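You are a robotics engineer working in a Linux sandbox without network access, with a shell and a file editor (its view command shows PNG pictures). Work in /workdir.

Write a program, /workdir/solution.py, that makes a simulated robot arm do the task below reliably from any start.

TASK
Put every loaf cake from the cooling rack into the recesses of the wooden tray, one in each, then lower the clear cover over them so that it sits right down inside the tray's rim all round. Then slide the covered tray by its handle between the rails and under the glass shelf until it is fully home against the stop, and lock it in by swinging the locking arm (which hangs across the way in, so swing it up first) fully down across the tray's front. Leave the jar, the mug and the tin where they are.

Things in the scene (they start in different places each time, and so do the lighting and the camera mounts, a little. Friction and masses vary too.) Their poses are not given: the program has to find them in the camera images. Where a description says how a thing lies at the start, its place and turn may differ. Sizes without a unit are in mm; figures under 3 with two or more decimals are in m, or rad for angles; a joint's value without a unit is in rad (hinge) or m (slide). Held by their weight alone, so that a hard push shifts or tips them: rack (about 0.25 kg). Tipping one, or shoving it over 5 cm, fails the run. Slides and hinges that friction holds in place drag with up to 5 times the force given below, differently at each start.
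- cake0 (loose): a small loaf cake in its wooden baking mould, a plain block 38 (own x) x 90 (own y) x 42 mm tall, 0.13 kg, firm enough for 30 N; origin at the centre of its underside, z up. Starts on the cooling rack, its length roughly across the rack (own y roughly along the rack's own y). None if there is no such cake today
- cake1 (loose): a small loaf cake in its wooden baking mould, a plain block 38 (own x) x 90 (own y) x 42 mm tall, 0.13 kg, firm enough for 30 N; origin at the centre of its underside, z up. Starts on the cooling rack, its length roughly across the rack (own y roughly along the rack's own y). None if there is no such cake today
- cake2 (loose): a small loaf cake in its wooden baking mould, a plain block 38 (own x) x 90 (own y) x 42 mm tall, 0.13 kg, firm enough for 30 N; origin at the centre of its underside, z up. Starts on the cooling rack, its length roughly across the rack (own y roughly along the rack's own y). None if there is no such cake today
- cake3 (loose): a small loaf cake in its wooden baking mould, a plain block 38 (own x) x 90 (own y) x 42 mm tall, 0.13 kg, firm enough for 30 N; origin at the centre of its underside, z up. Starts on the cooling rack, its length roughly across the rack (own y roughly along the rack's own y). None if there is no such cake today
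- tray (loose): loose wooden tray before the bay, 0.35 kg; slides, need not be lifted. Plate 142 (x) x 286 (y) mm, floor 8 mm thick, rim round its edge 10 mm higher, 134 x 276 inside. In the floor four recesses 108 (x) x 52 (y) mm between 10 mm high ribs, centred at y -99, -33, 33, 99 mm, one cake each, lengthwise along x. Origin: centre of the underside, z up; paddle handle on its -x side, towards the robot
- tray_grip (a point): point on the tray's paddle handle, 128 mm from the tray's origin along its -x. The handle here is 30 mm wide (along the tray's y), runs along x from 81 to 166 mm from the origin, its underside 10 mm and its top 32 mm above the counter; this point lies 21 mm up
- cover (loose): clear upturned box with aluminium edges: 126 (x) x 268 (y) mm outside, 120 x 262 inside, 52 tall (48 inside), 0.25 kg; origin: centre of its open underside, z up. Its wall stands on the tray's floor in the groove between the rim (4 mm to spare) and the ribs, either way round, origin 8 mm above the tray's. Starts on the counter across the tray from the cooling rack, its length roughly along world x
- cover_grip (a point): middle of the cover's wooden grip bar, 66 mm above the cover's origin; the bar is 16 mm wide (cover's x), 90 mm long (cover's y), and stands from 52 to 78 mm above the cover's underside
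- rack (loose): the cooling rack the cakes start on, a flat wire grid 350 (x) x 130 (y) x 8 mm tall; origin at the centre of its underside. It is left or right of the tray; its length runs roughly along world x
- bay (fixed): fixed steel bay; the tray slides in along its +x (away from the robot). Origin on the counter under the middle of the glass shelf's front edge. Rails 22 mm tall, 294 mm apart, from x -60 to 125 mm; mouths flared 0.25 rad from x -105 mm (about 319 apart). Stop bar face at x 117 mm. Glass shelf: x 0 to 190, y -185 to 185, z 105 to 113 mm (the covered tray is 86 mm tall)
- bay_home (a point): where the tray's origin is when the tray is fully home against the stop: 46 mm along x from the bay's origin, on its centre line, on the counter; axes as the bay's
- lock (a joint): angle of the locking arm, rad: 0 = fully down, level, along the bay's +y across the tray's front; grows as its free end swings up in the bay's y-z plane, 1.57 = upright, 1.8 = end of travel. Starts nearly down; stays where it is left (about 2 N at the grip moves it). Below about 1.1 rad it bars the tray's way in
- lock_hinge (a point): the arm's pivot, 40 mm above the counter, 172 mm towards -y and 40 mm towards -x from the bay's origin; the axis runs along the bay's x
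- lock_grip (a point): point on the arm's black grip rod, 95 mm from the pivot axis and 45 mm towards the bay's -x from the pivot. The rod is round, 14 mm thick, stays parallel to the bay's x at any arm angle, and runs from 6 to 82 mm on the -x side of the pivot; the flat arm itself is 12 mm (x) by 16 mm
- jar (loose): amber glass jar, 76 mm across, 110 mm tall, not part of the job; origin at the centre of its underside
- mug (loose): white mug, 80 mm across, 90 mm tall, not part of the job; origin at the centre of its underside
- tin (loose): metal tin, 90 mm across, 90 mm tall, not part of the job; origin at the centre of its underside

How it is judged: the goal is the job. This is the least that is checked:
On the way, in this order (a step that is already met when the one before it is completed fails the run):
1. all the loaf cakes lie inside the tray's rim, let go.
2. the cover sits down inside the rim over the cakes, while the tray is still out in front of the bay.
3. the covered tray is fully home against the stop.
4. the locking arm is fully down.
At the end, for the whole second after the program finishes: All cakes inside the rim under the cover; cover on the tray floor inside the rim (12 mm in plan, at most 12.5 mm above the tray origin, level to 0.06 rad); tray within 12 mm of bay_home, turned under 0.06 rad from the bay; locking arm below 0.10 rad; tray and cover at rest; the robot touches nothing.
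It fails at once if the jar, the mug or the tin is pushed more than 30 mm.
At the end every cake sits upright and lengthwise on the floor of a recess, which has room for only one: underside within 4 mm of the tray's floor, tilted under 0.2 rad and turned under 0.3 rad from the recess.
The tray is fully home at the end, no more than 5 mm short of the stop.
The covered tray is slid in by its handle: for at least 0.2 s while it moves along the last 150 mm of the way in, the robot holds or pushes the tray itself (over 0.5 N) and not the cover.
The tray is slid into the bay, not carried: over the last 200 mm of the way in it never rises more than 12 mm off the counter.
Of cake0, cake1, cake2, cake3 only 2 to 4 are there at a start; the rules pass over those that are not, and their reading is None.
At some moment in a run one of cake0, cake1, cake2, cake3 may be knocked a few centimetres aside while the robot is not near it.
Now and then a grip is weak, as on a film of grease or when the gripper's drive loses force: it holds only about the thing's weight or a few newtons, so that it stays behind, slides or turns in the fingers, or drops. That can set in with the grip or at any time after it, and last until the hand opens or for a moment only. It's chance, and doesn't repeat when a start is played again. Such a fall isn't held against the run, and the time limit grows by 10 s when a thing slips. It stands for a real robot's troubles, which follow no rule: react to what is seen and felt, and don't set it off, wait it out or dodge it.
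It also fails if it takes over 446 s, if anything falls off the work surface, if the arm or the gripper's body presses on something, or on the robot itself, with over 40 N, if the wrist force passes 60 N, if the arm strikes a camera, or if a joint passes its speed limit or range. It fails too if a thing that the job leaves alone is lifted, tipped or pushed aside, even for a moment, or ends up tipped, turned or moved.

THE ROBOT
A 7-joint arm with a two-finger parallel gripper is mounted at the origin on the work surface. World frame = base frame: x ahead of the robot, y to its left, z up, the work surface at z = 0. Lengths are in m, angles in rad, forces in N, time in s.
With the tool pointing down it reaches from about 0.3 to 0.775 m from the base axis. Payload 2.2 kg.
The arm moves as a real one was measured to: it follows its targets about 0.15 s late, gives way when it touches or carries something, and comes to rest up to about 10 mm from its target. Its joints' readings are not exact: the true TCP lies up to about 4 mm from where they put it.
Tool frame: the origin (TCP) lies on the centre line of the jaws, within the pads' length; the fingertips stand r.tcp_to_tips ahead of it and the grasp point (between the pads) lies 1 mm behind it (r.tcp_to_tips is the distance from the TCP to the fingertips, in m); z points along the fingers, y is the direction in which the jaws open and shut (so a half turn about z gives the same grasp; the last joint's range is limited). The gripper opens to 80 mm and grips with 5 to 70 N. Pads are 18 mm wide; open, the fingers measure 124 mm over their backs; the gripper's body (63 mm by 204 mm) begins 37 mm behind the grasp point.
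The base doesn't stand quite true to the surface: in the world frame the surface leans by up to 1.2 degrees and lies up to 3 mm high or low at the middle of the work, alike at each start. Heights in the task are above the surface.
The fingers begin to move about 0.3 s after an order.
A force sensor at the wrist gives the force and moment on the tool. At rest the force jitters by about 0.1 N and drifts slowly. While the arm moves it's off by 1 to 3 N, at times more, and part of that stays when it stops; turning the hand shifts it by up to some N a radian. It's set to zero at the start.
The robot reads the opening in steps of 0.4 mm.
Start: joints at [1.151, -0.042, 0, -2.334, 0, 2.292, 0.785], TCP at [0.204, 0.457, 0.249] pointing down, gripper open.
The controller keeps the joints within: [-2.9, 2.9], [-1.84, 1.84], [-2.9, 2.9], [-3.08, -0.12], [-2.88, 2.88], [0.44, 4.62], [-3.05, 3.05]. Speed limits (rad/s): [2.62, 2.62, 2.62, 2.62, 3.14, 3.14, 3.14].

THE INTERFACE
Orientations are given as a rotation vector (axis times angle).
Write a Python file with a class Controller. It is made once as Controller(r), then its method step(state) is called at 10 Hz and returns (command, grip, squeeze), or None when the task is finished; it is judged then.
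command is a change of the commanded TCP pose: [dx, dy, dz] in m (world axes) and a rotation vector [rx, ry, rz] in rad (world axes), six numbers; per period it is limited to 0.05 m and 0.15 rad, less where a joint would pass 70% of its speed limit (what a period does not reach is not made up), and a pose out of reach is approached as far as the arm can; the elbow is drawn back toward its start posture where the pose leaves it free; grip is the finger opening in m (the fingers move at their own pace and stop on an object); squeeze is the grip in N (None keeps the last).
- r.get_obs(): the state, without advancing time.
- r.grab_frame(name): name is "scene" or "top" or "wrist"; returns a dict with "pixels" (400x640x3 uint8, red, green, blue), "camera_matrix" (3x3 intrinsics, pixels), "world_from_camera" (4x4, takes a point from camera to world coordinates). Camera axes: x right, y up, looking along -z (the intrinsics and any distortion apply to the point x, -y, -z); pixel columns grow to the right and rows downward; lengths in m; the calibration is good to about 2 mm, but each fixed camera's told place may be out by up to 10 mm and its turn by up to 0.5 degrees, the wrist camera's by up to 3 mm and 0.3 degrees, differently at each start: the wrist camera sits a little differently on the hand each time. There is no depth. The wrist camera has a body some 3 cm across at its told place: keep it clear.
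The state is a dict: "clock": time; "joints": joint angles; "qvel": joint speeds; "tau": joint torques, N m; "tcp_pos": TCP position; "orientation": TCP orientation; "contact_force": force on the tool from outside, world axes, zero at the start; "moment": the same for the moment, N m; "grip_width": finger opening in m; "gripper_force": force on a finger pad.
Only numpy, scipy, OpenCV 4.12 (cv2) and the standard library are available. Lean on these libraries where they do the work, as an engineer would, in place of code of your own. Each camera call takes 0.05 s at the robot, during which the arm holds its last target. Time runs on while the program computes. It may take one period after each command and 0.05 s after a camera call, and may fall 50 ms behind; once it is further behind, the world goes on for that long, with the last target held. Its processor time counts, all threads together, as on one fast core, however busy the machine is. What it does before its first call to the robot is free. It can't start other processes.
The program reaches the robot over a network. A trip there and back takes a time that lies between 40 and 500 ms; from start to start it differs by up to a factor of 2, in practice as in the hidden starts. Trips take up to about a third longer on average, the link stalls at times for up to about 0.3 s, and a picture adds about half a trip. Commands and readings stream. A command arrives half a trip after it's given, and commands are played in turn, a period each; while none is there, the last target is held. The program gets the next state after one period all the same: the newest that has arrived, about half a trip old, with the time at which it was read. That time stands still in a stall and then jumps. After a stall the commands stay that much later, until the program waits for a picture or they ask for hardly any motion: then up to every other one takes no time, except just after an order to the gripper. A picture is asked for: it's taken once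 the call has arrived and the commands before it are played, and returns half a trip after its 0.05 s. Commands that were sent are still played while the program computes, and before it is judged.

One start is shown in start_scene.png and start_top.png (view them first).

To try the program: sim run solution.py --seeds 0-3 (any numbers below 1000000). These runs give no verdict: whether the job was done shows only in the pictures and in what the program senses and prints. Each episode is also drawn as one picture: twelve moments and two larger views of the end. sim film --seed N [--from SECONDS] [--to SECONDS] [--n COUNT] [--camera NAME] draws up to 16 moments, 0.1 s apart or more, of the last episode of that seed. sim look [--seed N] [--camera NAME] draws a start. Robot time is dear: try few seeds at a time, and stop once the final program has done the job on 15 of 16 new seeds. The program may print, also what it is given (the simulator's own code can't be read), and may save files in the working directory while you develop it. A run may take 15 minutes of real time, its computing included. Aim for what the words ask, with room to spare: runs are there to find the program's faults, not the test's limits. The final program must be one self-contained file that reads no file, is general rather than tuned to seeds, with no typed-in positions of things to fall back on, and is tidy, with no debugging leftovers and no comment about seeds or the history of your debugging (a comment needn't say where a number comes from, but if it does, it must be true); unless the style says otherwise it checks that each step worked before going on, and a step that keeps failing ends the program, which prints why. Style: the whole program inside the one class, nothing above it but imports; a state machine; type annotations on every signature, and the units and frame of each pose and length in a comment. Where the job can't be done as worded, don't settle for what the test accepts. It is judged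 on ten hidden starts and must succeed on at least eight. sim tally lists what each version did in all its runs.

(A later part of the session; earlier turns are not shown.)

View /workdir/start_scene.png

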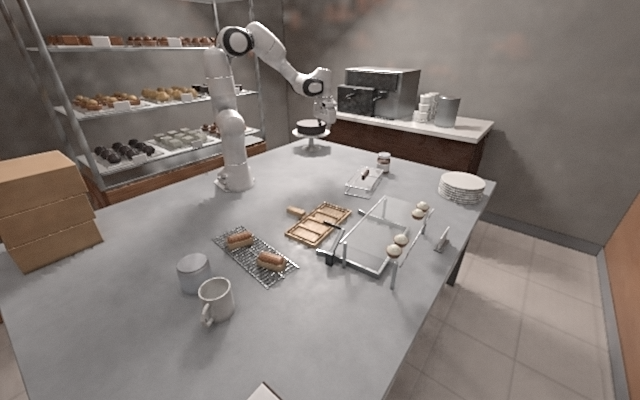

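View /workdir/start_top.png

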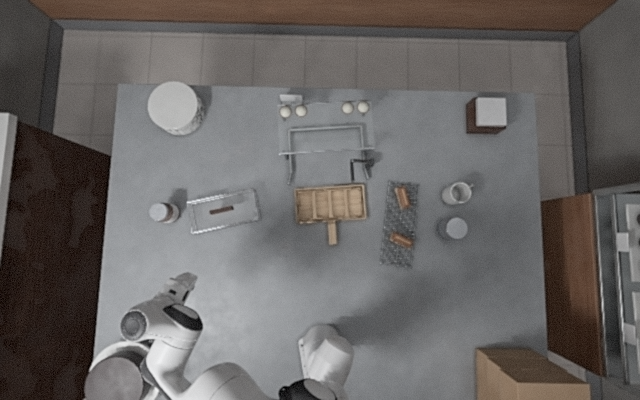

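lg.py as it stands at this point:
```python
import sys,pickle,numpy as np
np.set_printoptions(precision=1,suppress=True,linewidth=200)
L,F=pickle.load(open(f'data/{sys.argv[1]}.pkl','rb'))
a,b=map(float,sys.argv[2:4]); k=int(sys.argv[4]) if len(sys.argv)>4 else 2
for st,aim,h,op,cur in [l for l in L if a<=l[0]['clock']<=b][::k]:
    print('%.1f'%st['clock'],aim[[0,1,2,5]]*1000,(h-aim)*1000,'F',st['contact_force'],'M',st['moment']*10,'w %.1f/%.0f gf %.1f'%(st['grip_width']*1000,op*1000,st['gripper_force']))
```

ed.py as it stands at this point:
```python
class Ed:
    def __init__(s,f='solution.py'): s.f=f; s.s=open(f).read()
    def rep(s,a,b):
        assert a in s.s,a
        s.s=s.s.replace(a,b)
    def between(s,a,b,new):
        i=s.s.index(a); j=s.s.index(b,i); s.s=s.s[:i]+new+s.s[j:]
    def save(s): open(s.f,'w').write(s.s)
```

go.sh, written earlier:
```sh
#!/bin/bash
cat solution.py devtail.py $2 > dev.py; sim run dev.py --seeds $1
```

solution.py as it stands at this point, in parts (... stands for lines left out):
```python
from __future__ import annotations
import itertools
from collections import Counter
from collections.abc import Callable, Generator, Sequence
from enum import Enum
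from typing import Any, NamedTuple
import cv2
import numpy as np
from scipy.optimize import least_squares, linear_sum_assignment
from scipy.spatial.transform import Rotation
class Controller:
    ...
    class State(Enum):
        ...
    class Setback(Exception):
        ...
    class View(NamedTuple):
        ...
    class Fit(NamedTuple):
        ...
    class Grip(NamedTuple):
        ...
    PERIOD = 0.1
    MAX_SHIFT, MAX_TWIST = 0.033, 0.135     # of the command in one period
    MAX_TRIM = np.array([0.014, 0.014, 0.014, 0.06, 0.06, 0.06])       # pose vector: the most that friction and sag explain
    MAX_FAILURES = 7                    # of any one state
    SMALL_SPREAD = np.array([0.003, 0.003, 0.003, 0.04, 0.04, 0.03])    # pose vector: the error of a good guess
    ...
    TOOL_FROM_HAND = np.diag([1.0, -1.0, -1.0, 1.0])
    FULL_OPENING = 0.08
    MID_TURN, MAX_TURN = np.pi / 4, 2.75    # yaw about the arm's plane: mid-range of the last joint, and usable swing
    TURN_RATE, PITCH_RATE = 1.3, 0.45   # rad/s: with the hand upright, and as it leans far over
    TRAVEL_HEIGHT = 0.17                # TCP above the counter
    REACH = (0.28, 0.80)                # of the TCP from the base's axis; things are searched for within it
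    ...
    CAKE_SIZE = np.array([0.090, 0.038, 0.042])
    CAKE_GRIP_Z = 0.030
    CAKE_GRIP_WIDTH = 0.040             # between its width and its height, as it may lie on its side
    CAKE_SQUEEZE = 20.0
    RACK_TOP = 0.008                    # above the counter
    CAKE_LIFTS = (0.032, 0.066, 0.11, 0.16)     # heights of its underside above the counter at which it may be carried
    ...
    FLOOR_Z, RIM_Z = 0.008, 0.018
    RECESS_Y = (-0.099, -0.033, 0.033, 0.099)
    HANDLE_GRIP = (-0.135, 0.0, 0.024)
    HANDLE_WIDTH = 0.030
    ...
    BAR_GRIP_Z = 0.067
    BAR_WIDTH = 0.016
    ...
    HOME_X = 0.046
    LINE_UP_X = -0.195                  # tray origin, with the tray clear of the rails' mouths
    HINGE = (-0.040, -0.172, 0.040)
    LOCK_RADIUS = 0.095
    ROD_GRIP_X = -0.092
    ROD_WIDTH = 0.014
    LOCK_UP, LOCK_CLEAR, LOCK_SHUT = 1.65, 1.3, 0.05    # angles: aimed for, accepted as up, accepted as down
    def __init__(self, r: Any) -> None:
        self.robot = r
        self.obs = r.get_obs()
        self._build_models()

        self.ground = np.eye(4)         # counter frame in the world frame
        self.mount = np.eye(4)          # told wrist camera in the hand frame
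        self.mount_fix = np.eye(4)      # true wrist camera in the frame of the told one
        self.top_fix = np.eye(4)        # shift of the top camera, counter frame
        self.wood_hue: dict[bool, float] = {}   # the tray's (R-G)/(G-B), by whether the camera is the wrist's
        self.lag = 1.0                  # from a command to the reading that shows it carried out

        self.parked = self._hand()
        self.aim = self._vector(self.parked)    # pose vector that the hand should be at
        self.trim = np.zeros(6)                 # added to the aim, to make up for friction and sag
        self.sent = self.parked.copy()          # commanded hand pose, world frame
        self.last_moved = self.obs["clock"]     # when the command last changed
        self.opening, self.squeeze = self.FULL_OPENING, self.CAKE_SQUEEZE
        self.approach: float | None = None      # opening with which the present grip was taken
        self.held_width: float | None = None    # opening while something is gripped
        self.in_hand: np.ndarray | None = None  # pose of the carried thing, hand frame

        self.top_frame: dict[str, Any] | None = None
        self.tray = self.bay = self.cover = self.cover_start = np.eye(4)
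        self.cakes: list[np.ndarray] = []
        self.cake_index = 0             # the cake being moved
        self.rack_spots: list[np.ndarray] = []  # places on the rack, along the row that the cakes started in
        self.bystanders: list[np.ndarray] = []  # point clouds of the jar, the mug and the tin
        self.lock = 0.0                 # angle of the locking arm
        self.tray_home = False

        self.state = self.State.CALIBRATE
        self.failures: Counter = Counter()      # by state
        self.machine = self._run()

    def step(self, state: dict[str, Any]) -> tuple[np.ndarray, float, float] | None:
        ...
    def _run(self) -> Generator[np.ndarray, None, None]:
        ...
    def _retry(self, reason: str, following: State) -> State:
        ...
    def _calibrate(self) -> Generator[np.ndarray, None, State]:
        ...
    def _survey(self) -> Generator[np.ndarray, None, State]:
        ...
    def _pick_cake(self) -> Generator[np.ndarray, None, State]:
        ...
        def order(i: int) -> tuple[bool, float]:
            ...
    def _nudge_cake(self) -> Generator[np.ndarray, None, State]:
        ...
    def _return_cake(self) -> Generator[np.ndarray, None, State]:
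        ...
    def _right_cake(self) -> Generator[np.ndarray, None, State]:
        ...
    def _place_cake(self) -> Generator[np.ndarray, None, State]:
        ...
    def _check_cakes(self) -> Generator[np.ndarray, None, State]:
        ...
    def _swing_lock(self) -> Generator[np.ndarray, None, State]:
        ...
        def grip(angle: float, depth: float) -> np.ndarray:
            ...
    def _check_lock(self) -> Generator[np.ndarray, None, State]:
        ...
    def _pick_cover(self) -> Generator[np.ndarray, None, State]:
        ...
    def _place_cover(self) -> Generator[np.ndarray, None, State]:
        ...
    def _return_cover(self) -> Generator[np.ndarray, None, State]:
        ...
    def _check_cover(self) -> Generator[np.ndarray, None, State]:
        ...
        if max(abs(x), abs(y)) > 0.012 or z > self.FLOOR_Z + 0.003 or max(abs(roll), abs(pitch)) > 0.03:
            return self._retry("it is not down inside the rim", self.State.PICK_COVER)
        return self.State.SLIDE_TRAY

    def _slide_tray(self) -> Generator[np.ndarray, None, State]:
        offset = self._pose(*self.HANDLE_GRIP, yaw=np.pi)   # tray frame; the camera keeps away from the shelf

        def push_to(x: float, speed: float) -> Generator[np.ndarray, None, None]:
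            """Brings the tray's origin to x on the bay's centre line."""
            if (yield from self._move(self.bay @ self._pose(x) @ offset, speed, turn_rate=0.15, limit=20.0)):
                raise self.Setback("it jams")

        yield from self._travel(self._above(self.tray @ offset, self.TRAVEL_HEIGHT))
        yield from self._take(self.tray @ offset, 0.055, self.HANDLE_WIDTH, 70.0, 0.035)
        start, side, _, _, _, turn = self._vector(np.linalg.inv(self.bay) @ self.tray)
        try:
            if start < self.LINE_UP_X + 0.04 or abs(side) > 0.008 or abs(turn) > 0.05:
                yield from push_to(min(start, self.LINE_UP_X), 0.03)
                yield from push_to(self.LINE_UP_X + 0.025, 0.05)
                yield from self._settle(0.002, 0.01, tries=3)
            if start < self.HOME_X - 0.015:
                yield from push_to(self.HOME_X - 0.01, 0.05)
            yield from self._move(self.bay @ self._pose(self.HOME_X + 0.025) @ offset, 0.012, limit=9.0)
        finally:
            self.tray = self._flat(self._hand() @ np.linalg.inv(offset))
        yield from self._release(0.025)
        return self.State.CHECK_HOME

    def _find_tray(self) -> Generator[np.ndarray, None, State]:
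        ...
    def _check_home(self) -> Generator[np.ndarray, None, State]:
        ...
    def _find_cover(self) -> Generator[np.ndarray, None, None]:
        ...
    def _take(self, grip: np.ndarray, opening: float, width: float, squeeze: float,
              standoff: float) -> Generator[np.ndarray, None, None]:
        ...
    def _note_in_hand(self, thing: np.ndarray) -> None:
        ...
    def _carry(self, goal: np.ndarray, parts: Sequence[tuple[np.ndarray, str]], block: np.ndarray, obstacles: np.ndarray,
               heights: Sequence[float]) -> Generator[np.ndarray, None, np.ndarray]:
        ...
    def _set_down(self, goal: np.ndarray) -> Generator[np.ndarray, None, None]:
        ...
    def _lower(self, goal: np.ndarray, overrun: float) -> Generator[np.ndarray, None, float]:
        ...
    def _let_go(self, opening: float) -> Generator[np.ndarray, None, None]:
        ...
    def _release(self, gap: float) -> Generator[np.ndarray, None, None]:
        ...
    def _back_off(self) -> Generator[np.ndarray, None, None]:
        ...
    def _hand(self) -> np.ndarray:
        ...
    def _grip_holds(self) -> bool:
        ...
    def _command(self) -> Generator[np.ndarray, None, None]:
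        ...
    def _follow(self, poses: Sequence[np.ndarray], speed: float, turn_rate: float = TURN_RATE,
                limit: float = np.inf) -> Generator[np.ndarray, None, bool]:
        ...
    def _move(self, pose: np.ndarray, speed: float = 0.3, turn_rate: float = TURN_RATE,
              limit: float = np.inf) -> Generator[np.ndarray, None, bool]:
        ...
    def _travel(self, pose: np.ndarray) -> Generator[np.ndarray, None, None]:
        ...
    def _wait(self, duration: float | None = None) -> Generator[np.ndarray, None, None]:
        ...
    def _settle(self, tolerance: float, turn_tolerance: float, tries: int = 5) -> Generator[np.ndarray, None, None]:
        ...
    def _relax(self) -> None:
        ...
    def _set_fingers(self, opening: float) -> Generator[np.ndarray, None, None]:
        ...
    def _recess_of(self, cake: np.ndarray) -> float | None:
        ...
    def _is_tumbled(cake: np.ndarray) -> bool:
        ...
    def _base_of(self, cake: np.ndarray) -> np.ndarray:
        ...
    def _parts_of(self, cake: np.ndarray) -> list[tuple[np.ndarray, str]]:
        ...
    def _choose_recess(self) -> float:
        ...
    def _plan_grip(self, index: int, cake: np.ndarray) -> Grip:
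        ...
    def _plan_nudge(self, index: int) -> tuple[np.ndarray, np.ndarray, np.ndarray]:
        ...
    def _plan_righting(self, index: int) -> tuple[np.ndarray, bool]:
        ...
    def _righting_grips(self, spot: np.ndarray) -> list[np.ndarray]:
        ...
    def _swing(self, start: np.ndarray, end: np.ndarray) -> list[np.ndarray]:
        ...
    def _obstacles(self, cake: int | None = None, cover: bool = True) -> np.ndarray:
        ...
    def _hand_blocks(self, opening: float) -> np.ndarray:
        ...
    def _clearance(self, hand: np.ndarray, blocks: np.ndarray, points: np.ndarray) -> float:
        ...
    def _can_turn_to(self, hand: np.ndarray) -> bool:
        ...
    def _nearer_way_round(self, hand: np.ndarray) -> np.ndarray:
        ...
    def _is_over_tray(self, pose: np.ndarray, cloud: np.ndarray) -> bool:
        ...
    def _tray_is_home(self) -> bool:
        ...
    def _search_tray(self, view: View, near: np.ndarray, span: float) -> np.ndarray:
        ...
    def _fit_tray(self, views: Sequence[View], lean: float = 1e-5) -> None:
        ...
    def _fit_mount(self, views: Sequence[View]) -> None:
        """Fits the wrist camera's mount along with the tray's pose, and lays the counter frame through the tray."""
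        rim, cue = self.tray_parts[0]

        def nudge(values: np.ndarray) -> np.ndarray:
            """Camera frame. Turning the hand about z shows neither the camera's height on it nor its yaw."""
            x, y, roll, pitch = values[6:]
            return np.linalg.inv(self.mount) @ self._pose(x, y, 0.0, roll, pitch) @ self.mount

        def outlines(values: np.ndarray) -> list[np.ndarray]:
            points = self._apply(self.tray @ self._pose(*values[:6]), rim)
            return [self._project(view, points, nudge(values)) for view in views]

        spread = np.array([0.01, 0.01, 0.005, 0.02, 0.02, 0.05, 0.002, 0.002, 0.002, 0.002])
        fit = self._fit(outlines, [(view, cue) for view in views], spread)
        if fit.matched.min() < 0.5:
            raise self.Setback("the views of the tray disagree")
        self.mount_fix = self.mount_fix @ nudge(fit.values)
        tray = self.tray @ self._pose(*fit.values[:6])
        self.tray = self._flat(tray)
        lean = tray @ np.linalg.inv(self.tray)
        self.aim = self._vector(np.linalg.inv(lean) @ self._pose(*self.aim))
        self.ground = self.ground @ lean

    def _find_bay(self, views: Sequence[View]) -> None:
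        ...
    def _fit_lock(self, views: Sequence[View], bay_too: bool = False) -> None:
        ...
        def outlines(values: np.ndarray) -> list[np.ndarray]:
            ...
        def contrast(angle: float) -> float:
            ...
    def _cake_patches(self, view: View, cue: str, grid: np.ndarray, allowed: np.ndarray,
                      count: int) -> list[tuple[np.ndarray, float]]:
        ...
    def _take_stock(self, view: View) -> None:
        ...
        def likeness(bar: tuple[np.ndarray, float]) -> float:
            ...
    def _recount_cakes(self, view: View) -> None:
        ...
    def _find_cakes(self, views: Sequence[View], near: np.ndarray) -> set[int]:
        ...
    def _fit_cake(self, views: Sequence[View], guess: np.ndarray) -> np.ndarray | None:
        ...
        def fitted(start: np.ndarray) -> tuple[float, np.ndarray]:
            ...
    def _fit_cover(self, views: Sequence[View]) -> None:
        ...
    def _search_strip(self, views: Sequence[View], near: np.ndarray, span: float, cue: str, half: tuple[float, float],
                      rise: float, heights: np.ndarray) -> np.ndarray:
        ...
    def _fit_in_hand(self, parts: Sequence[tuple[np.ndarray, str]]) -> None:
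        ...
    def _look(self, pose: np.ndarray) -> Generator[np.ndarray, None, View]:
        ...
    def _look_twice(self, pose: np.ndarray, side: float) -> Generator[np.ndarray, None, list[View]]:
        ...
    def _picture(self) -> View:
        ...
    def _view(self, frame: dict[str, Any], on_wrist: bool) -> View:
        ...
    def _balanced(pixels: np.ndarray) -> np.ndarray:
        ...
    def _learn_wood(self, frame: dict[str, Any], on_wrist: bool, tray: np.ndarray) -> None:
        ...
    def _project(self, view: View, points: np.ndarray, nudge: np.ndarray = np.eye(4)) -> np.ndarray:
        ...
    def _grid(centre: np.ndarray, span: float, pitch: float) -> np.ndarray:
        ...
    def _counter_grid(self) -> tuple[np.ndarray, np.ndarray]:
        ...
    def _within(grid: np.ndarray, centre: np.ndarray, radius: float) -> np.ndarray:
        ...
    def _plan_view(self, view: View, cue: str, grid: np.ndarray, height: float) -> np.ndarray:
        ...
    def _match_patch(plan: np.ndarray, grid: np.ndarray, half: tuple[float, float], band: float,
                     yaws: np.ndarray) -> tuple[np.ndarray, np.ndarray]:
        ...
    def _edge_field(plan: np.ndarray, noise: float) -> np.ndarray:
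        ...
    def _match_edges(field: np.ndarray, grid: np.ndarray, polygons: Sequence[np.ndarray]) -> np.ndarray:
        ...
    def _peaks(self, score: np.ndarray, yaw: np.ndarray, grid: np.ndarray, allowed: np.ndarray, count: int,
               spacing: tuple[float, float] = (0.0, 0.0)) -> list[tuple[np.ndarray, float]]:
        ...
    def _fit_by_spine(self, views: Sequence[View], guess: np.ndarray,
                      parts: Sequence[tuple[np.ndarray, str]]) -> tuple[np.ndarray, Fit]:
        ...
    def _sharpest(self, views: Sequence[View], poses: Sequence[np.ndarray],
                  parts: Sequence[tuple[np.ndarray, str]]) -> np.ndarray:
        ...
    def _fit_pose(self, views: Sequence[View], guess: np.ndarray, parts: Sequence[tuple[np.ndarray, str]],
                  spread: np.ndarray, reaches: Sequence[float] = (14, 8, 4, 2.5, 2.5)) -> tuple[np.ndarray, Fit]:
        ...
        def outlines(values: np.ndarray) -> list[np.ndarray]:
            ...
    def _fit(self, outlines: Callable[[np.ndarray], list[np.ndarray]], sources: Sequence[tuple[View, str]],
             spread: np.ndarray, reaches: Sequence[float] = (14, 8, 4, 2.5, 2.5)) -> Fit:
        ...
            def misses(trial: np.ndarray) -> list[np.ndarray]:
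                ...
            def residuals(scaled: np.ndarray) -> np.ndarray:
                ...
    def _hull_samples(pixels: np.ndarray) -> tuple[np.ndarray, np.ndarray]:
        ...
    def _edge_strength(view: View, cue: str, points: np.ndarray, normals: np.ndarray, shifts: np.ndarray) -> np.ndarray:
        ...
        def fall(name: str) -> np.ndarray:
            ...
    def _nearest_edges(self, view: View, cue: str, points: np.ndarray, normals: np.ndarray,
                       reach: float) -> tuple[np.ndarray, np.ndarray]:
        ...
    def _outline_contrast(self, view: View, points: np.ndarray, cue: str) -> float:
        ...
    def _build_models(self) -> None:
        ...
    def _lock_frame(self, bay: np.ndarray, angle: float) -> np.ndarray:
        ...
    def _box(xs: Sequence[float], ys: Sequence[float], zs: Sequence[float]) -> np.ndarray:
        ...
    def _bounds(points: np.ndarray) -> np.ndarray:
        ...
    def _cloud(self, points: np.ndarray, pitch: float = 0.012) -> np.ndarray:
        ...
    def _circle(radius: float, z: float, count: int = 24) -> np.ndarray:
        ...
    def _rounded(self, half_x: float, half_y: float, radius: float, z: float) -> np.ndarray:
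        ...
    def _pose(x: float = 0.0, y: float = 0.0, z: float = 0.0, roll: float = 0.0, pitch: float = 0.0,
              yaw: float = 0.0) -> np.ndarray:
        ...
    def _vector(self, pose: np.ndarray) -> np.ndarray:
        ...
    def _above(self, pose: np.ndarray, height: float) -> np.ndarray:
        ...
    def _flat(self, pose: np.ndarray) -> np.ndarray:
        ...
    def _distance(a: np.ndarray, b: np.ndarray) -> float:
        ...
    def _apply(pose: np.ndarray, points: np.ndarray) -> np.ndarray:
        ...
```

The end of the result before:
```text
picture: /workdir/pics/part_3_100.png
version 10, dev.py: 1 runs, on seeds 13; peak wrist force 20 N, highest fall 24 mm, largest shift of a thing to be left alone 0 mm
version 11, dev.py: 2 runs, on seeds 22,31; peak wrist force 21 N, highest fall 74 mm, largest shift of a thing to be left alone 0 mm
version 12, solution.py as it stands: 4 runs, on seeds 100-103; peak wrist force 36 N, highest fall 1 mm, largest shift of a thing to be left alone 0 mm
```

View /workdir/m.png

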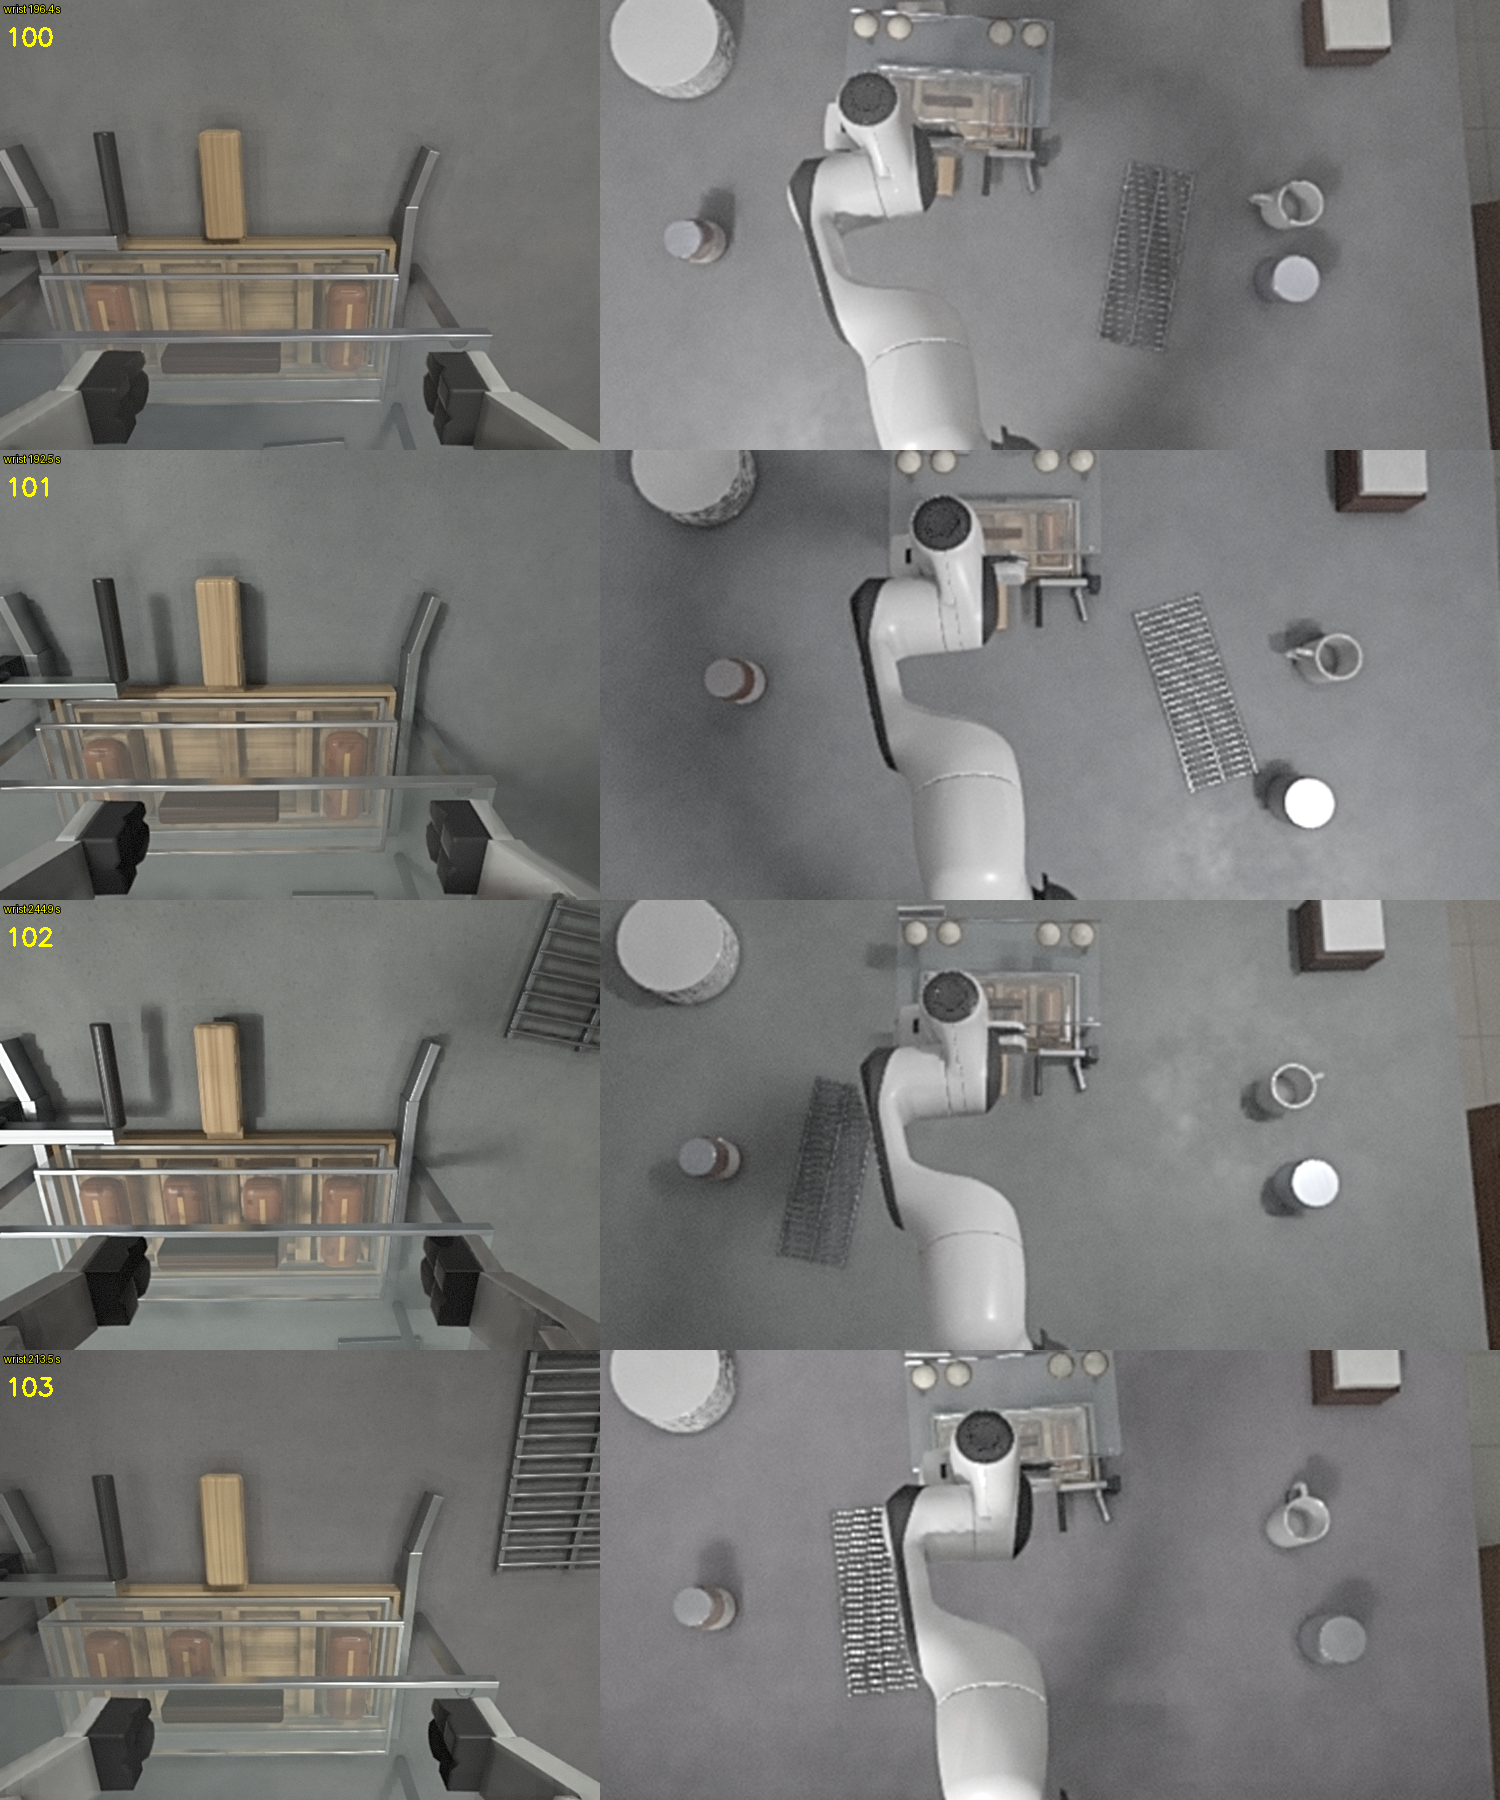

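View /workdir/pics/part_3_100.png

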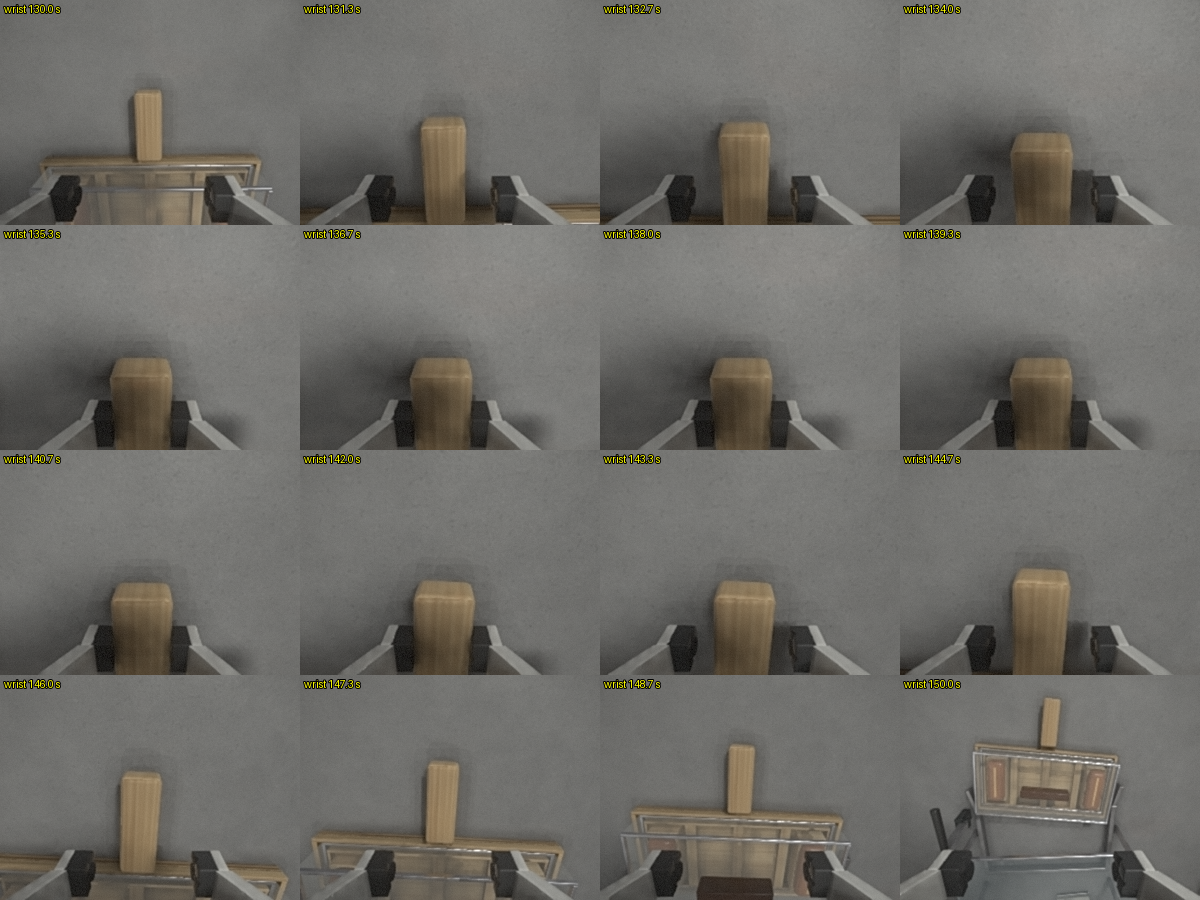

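```bash
cd /workdir && sim film --seed 100 --from 135 --to 143 --n 4 --camera top; sim film --seed 100 --from 150 --to 151.5 --n 2 --camera wrist; sim film --seed 100 --from 135 --to 143 --n 4 --camera scene;python3 lg.py 694106 243 258 3
```

```text
picture: /workdir/pics/part_4_100.png
picture: /workdir/pics/part_5_100.png
picture: /workdir/pics/part_6_100.png
243.1 [ 423.4   78.7   24.  3029.4] [-1.  -0.7  2.6  1.  -1.4 -0.5] F [ 0.4 -1.   0. ] M [-0.6 -0.3 -0.3] w 55.2/0 gf 0.0
243.4 [ 423.4   78.7   24.  3029.4] [-0.9 -0.7  2.6  1.  -1.3 -0.5] F [ 0.3 -1.   0.3] M [-0.7 -0.3 -0.3] w 55.2/0 gf 0.0
243.7 [ 423.4   78.7   24.  3029.4] [-0.9 -0.7  2.6  1.  -1.3 -0.4] F [ 0.5 -0.9  0.1] M [-0.6 -0.3 -0.2] w 53.3/0 gf 0.0
244.0 [ 423.4   78.7   24.  3029.4] [-0.9 -0.6  2.6  0.9 -1.3 -0.2] F [ 0.9 -0.8 -0.3] M [-0.6 -0.6  0.2] w 29.5/0 gf 70.0
244.3 [ 423.1   73.4   24.1 3047.6] [ -0.6   4.7   2.4   0.9  -1.3 -18.3] F [ 0.3 -0.6 -0.3] M [-0.6 -0.6  0.2] w 29.5/0 gf 70.0
244.6 [ 422.6   65.5   24.4 3074.8] [ -0.2  12.6   2.2   0.9  -1.3 -45.1] F [ 0.3 -0.7 -0.4] M [-0.4 -0.6 -0.4] w 29.5/0 gf 70.0
244.8 [ 422.2   57.5   24.7 3102. ] [  0.9  17.    1.9   0.9  -1.3 -55.6] F [-0.2  0.6 -0.1] M [2.2 0.9 0.3] w 29.5/0 gf 70.0
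245.2 [ 422.2   57.5   24.7 3102. ] [  2.    8.5   1.9   0.1  -1.6 -26. ] F [-0.4  1.4  0.7] M [1.9 0.6 0.8] w 29.5/0 gf 70.0
245.5 [ 422.2   57.5   24.7 3102. ] [ 2.5  3.1  1.9 -2.  -2.2 -5.7] F [0.4 0.5 1.5] M [-0.2  0.4  0.5] w 29.5/0 gf 70.0
245.8 [ 431.1   57.2   24.7 3102. ] [-6.4  3.4  1.9 -2.1 -2.3 -5.4] F [0.5 0.1 1.5] M [-1.2  0.   0.3] w 29.5/0 gf 70.0
246.1 [ 444.4   56.7   24.7 3102. ] [-19.7   3.9   1.9  -2.1  -2.3  -5.2] F [0.5 0.5 1.5] M [-1.   0.1  0.2] w 29.5/0 gf 70.0
246.4 [ 457.7   56.1   24.7 3102. ] [-27.5   3.2   2.1  -3.4   3.6  -6.1] F [-1.3 -0.7 -1.7] M [-4.7  4.  -0.1] w 29.5/0 gf 70.0
246.7 [ 457.7   56.1   24.7 3102. ] [-12.3   2.6   2.1  -6.9  19.  -10. ] F [-0.6 -0.8  0.6] M [-8.3  6.6 -1. ] w 29.5/0 gf 70.1
247.0 [ 457.7   56.1   24.7 3102. ] [ -4.3   2.5   2.1  -7.8  19.  -11.9] F [-1.2 -1.5 -0. ] M [-9.2  7.1 -1.2] w 29.5/0 gf 70.1
247.3 [ 457.7   56.1   24.7 3102. ] [ -1.9   2.5   2.1  -8.   18.7 -12.1] F [-0.8 -1.1  1.4] M [-9.7  6.7 -1.3] w 29.5/0 gf 70.1
247.6 [ 457.7   56.1   24.7 3102. ] [ -1.9   2.5   2.1  -8.   18.8 -12.1] F [-1.  -1.3  1.3] M [-9.7  6.7 -1.3] w 29.5/0 gf 70.1
247.9 [ 457.7   56.1   24.7 3102. ] [-0.2  1.4  2.1 -5.3  5.4 -4.9] F [-2.  -0.7  2.7] M [-6.4  6.1 -0.8] w 29.5/0 gf 70.1
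248.2 [ 472.4   55.5   24.7 3102. ] [-14.4   1.7   2.1  -5.1   4.9  -3. ] F [-1.9 -1.1  2.9] M [-6.4  6.  -1.2] w 29.5/0 gf 70.0
248.4 [ 487.1   55.    24.7 3102. ] [-27.6   2.1   2.1  -4.9   4.6  -2.2] F [-1.4 -0.8  1.1] M [-6.5  6.2 -0.5] w 29.5/0 gf 70.0
248.8 [ 501.8   54.4   24.7 3102. ] [-26.3   2.    2.2  -4.8   6.9  -0.3] F [-0.7 -1.   1.3] M [-6.3  5.5 -0.6] w 29.5/0 gf 70.0
249.1 [ 516.5   53.8   24.7 3102. ] [-26.1   2.2   2.2  -4.5   6.6  -0.1] F [-1.5 -1.2  2.6] M [-6.   5.6 -0.5] w 29.5/0 gf 70.0
249.4 [ 531.2   53.2   24.7 3102. ] [-26.2   2.2   2.3  -4.7   6.7  -0. ] F [-1.3 -0.8  2.1] M [-6.2  5.5 -0.4] w 29.5/0 gf 70.0
249.7 [ 545.9   52.6   24.7 3102. ] [-26.3   2.2   2.4  -4.9   6.7  -0.2] F [-0.6 -0.6  1.9] M [-6.4  5.6 -0.5] w 29.5/0 gf 70.0
250.0 [ 560.6   52.1   24.7 3102. ] [-26.8   2.2   2.4  -5.    6.6  -0.3] F [-1.5 -0.6  0.6] M [-6.5  5.6 -0.4] w 29.5/0 gf 70.1
250.3 [ 575.3   51.5   24.7 3102. ] [-27.3   2.2   2.5  -5.1   6.5  -0.4] F [-2.  -1.5  2.1] M [-6.7  5.5 -0.4] w 29.5/0 gf 70.1
250.6 [ 590.    50.9   24.7 3102. ] [-27.8   2.1   2.6  -5.3   6.5  -0.5] F [-0.9 -1.2  2. ] M [-6.8  5.5 -0.5] w 29.5/0 gf 70.1
250.9 [ 604.7   50.3   24.7 3102. ] [-26.7   2.1   2.7  -5.4   6.4  -0.6] F [-1.1 -1.7  1.4] M [-6.9  5.5 -0.5] w 29.5/0 gf 70.1
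251.2 [ 619.4   49.7   24.7 3102. ] [-26.8   2.1   2.7  -5.5   6.3  -0.6] F [-1.2 -0.9  1.5] M [-7.   5.5 -0.6] w 29.5/0 gf 70.1
251.5 [ 634.1   49.1   24.7 3102. ] [-27.    2.    2.8  -5.4   6.1  -0.4] F [-1.8 -1.1  2.4] M [-7.   5.4 -0.6] w 29.5/0 gf 70.1
251.8 [ 648.8   48.6   24.7 3102. ] [-27.5   2.    2.9  -5.3   5.9  -0.3] F [-1.9 -1.2  2.8] M [-6.9  5.5 -0.6] w 29.5/0 gf 70.1
252.1 [ 663.5   48.    24.7 3102. ] [-28.1   2.    3.   -5.3   5.7  -0.2] F [-1.8 -0.8  2.5] M [-6.9  5.5 -0.5] w 29.5/0 gf 70.1
252.3 [ 663.5   48.    24.7 3102. ] [-13.9   1.4   3.1  -5.2   5.5  -0. ] F [-1.5 -1.3  2.3] M [-6.8  5.4 -0.5] w 29.5/0 gf 70.1
252.7 [ 663.5   48.    24.7 3102. ] [-0.6  0.9  3.1 -5.3  5.1 -0. ] F [-1.5 -1.   4. ] M [-7.   5.5 -0.6] w 29.5/0 gf 70.1
253.0 [ 665.8   47.9   24.7 3102. ] [-2.1  1.   3.1 -5.2  3.6 -0.1] F [-1.7 -0.9  3.7] M [-7.   5.2 -0.7] w 29.5/0 gf 70.1
253.2 [ 669.3   47.7   24.7 3102. ] [-5.6  1.1  3.1 -5.2  3.6 -0.1] F [-1.7 -1.1  3.8] M [-7.   5.5 -0.7] w 29.5/0 gf 70.1
253.6 [ 672.8   47.6   24.7 3102. ] [-7.   1.2  3.1 -5.1  3.2 -0.1] F [-1.8 -1.3  3.2] M [-6.8  5.8 -0.6] w 29.5/0 gf 70.1
253.9 [ 676.3   47.5   24.7 3102. ] [-6.8  1.3  3.1 -5.   3.2  0. ] F [-2.1 -1.4  3.2] M [-6.7  5.8 -0.6] w 29.5/0 gf 70.1
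254.2 [ 679.8   47.3   24.7 3102. ] [-7.4  1.4  3.2 -4.9  1.9  0.1] F [-3.4  0.3  4.4] M [-4.1  9.3 -1.7] w 29.5/0 gf 70.1
254.5 [ 683.3   47.2   24.7 3102. ] [-10.5   1.6   3.2  -4.4  -6.8   0.2] F [-6.3  0.8  4.6] M [-2.2 13.7 -3.4] w 29.5/0 gf 70.0
254.8 [ 686.8   47.    24.7 3102. ] [-13.7   1.8   3.3  -3.8 -14.9   0.3] F [-9.9  1.1  5.1] M [-1.5 18.9 -4.7] w 29.5/0 gf 70.1
255.1 [ 673.1   48.9   27.9 3102.4] [ 0.1  0.   0.   0.3 -5.2  0. ] F [-12.5   0.2   5.9] M [-3.1 23.9 -4.7] w 29.5/0 gf 70.1
255.4 [ 673.1   48.9   27.9 3102.4] [ -0.2   0.   -0.1   0.7 -11.1   0. ] F [-6.9 -0.1  5.6] M [-2.5 10.5 -5. ] w 29.5/0 gf 70.0
255.7 [ 672.9   49.    27.8 3102.4] [0. 0. 0. 0. 0. 0.] F [-6.8  0.1  5.7] M [-2.5 10.4 -5. ] w 29.5/0 gf 70.0
256.0 [ 672.9   49.    27.8 3102.4] [ 0. -0.  0.  0.  0.  0.] F [-6.8 -0.1  5.5] M [-2.4 10.4 -5. ] w 29.5/54 gf 70.0
256.3 [ 672.9   49.    27.8 3102.4] [-0.   0.   0.   0.  -0.  -0.7] F [-6.1 -0.1  5.4] M [-3.1  9.2 -4.4] w 29.5/54 gf 70.0
256.6 [ 672.9   49.    27.8 3102.4] [-0.   0.  -0.  -0.  -0.1 -0.6] F [ 0.4 -1.2 -0.7] M [-1.  -0.5 -0.3] w 37.8/54 gf 0.0
256.9 [ 672.9   49.    27.8 3102.4] [-0.   0.   0.  -0.  -0.  -0.6] F [ 0.3 -1.4 -0.2] M [-0.8 -0.8 -0.4] w 54.4/54 gf 0.0
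257.2 [ 672.9   49.    32.2 3102.4] [-0.   0.  -4.4 -0.  -0.  -0.6] F [ 0.5 -1.  -0.1] M [-0.7 -0.7 -0.3] w 54.4/54 gf 0.0
257.4 [ 672.9   49.    58.4 3102.4] [ -0.    0.  -30.6   0.   -0.   -0.6] F [ 0.7 -1.1 -0.7] M [-0.7 -0.7 -0.2] w 54.4/54 gf 0.0
257.8 [ 672.9   49.    75.5 3102.4] [  3.1   0.3 -43.1  -1.2   4.9  -0.5] F [ 0.1 -0.7 -0.8] M [-0.8 -0.7 -0.3] w 54.4/80 gf 0.0
```

```bash
cd /workdir && python3 - <<'E'
import cv2,numpy as np
I=[cv2.imread(f'pics/part_{k}_100.png') for k in (4,5,6)]
print([i.shape for i in I])
a=I[0]; h,w=a.shape[:2]
cv2.imwrite('m.png',np.vstack([cv2.resize(i,(1800,int(i.shape[0]*1800/i.shape[1])),interpolation=cv2.INTER_CUBIC) for i in I[:2]]))
E
```

View /workdir/m.png

```text
[(900, 1200, 3), (450, 1200, 3), (900, 1200, 3)]
```

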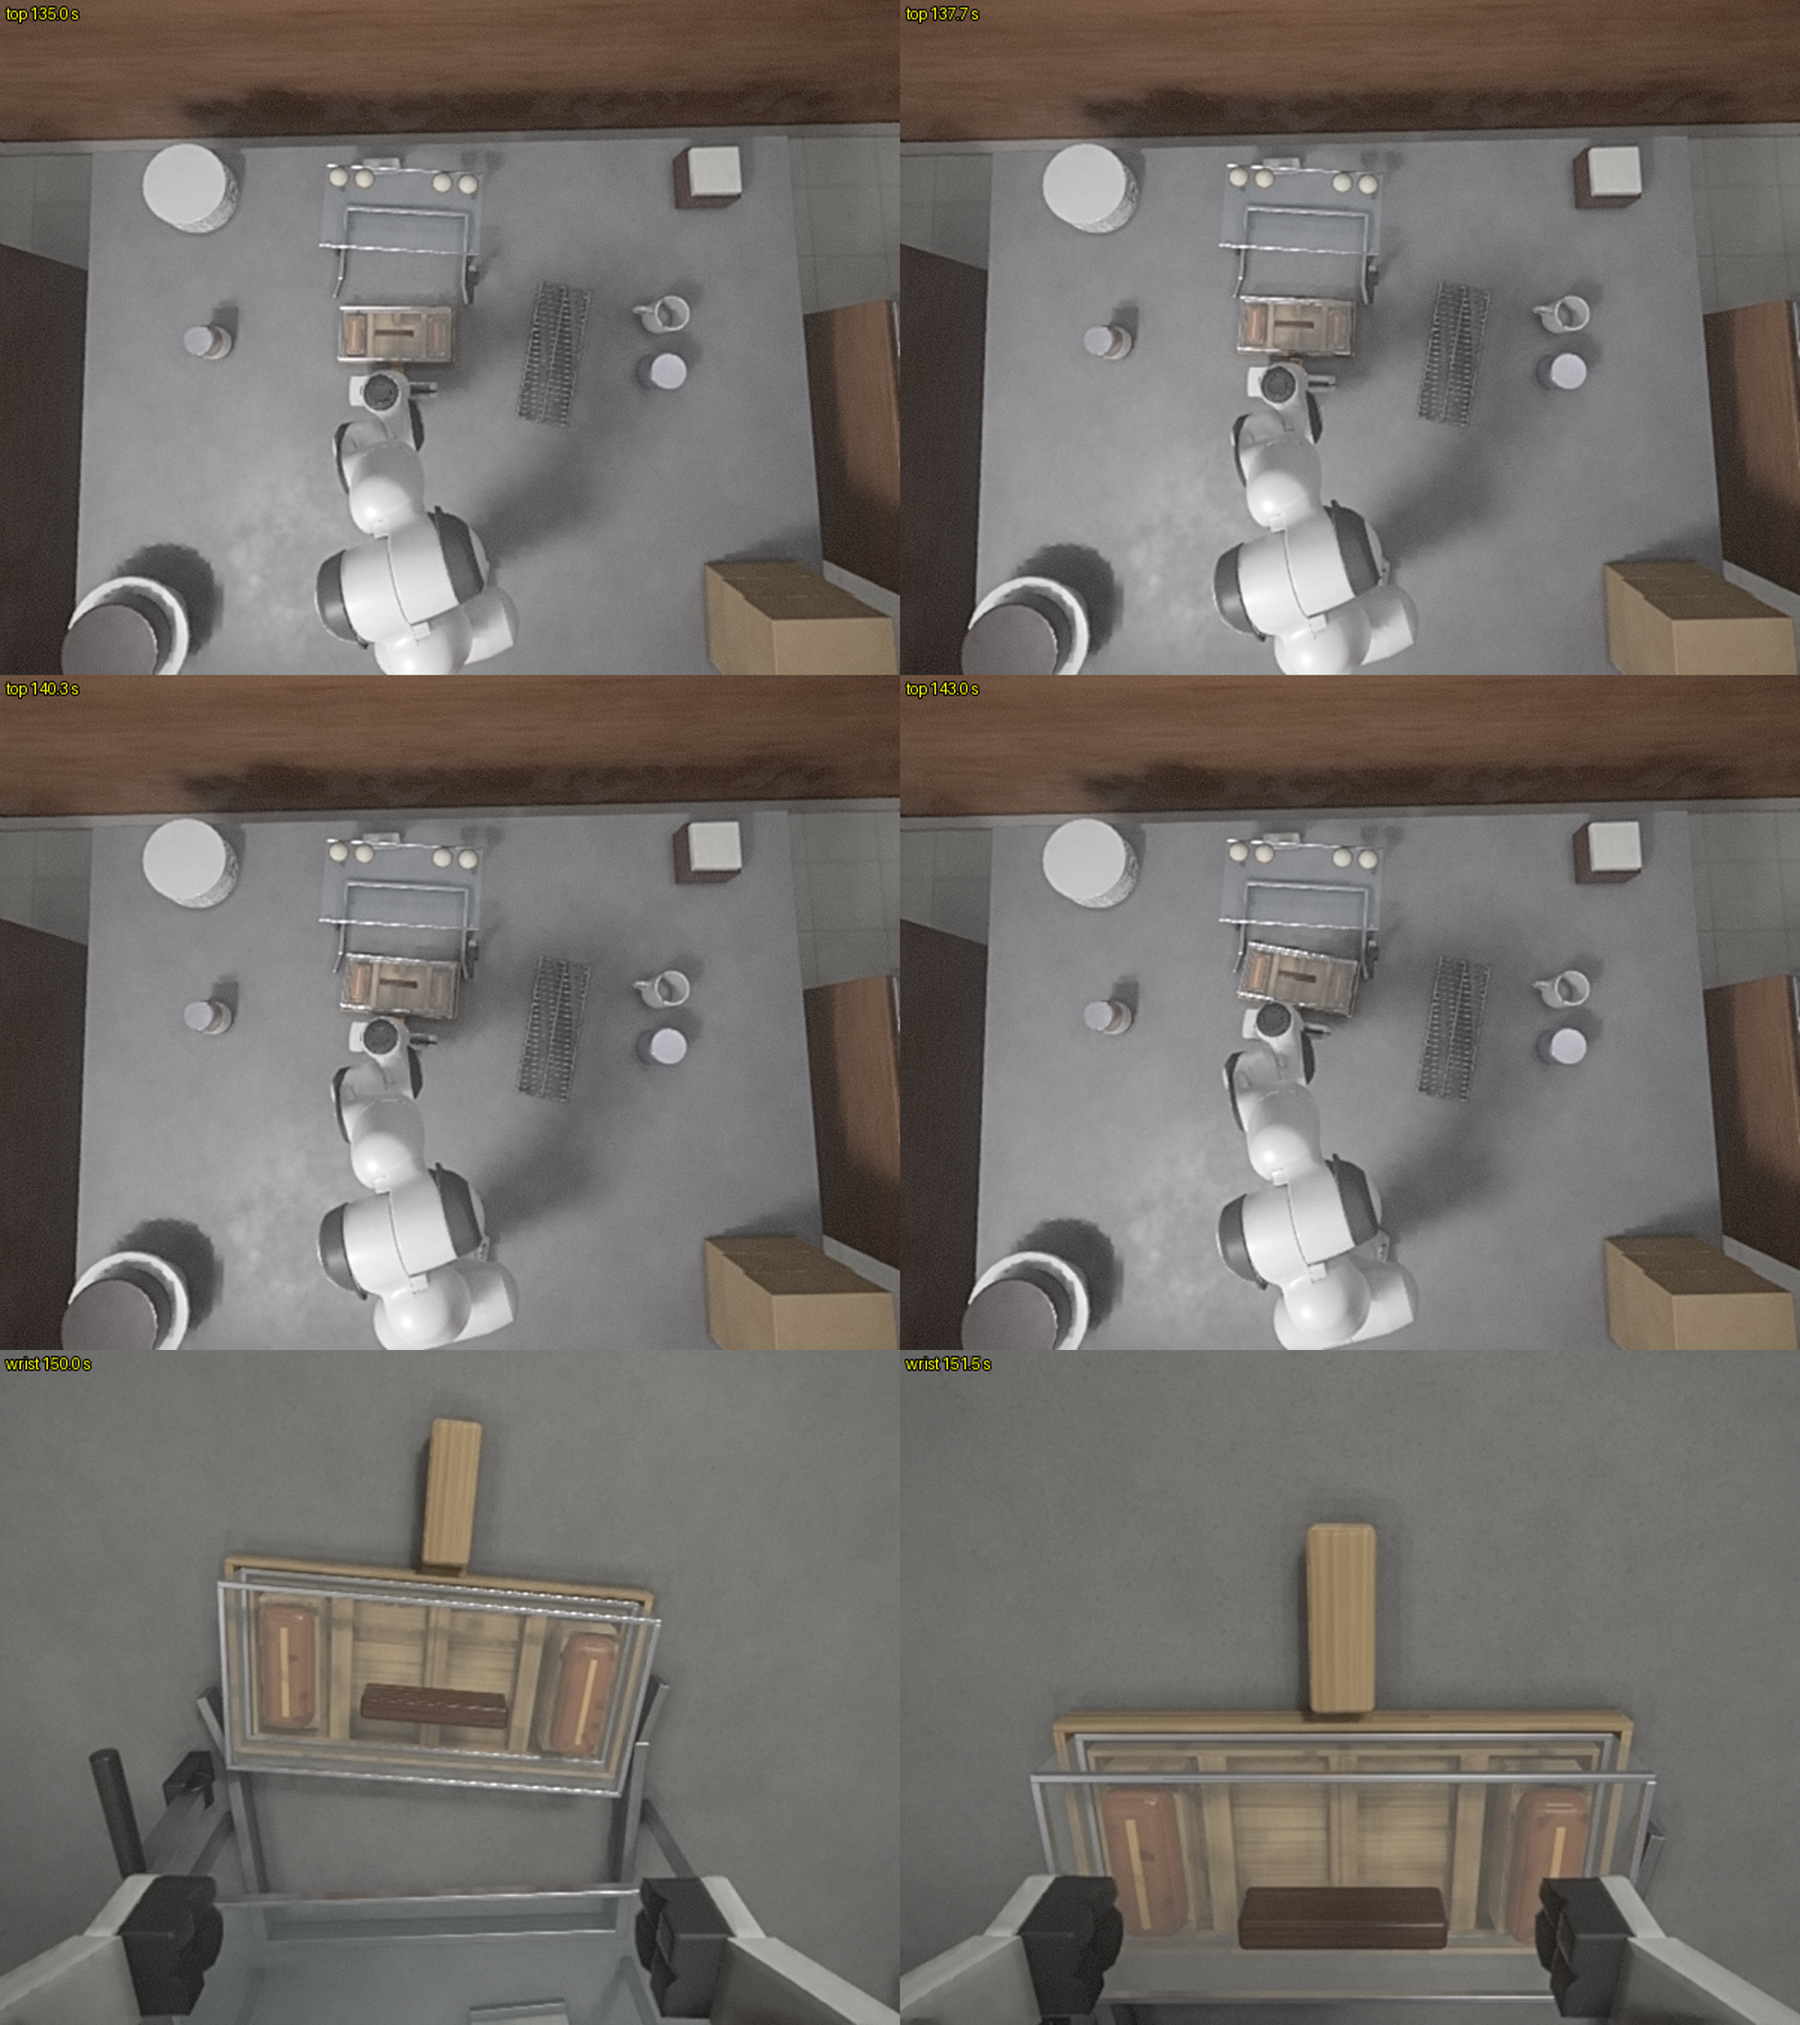

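```bash
cd /workdir && cat > e8.py <<'E'
from ed import Ed
e=Ed()
e.between('''        def push_to(x: float, speed''','''        finally:
            self.tray = self._flat(''','''        def grip_at(x: float) -> np.ndarray:
            """The hand's pose with the tray square to the bay, and its origin at x (bay frame) on the way in."""
            return self.bay @ self._pose(x, self.lane) @ offset

        yield from self._travel(self._above(self.tray @ offset, self.TRAVEL_HEIGHT))
        yield from self._take(self.tray @ offset, 0.055, self.HANDLE_WIDTH, 70.0, 0.035)
        start, _, _, _, _, turn = self._vector(np.linalg.inv(self.bay) @ self.tray)
        try:
            if start < self.ENTERED_X or abs(turn) > 0.05:
                line_up = [grip_at(min(start, self.LINE_UP_X)), grip_at(self.LINE_UP_X + 0.025)]
                if (yield from self._follow(line_up, 0.03, turn_rate=0.15, limit=18.0)):
                    raise self.Setback("it sticks while it is lined up")
                yield from self._settle(0.0015, 0.007, tries=3)
            if start < self.HOME_X - 0.015 and (yield from self._move(grip_at(self.HOME_X - 0.01), 0.035, limit=12.0)):
                # A corner that catches on a rail turns the tray towards that rail; the next try keeps further from it.
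                self.lane -= 0.003 * np.sign(self.aim[5] - self._vector(grip_at(start))[5])
                raise self.Setback("it catches on a rail")
            yield from self._move(grip_at(self.HOME_X + 0.025), 0.012, limit=9.0)
''')
e.rep('''    HINGE = (''','''    ENTERED_X = -0.110                  # tray origin, with the tray's front between the straight rails
    HINGE = (''')
e.rep('''        self.tray_home = False
''','''        self.lane = 0.0                 # y of the line along which the tray is slid in, bay frame
        self.tray_home = False
''')
e.save()
E
python3 e8.py; ./go.sh 100,102
```

```text
seed 100: ran (218.17 s, 6.69 s of it while the program computed)
  peaks (forces smoothed over 0.04 s; joint_speed as a share of its limit): {'wrist_N': 23.31, 'joint_speed': 0.48}
  printed:
    32 s: trouble trying to pick up a cake: the fingers shut to 38 mm with 5 N
    167 s: trouble trying to slide the tray home: it catches on a rail
    171 s: trouble trying to check that the tray is home: it is not against the stop
    216 s: done; 2 cakes covered, tray 0.8 mm from the stop, locking arm at -0.01 rad
    TAG 003993 cakes [ -4.3 -99.9   8.1 -27.3 -11.    6.7] [ -0.5 100.4   7.8  14.6 -17.1 -12.4] cover [  -1.3   -0.1    8.1    0.9    2.  1568.1] tray [45.2  5.2  0.4 -0.  -0.  17.4] lock -0.012
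seed 102: ran (246.47 s, 10.82 s of it while the program computed)
  peaks (forces smoothed over 0.04 s; joint_speed as a share of its limit): {'wrist_N': 23.71, 'joint_speed': 0.53}
  printed:
    197 s: trouble trying to check the cover: the cover does not fit the pictures
    245 s: done; 4 cakes covered, tray 0.7 mm from the stop, locking arm at -0.02 rad
    TAG 385238 cakes [ -1.3 101.3   8.5  85.1 -29.2 -19.5] [ -4.8 -32.9   8.3  -6.5  -4.6  -1.2] [ -2.5 -98.8   7.8  10.8  -9.    6.7] [-2.8 32.8  8.8 15.5  0.7  4.5] cover [   0.1   -0.2    8.    -5.     1.4 1572.2] tray [45.3 -0.1 -0.  -0.  -0.   3.8] lock -0.021
seed 100 drawn, picture: /workdir/pics/film_23_100.png
seed 102 drawn, picture: /workdir/pics/film_23_102.png
2 run
```

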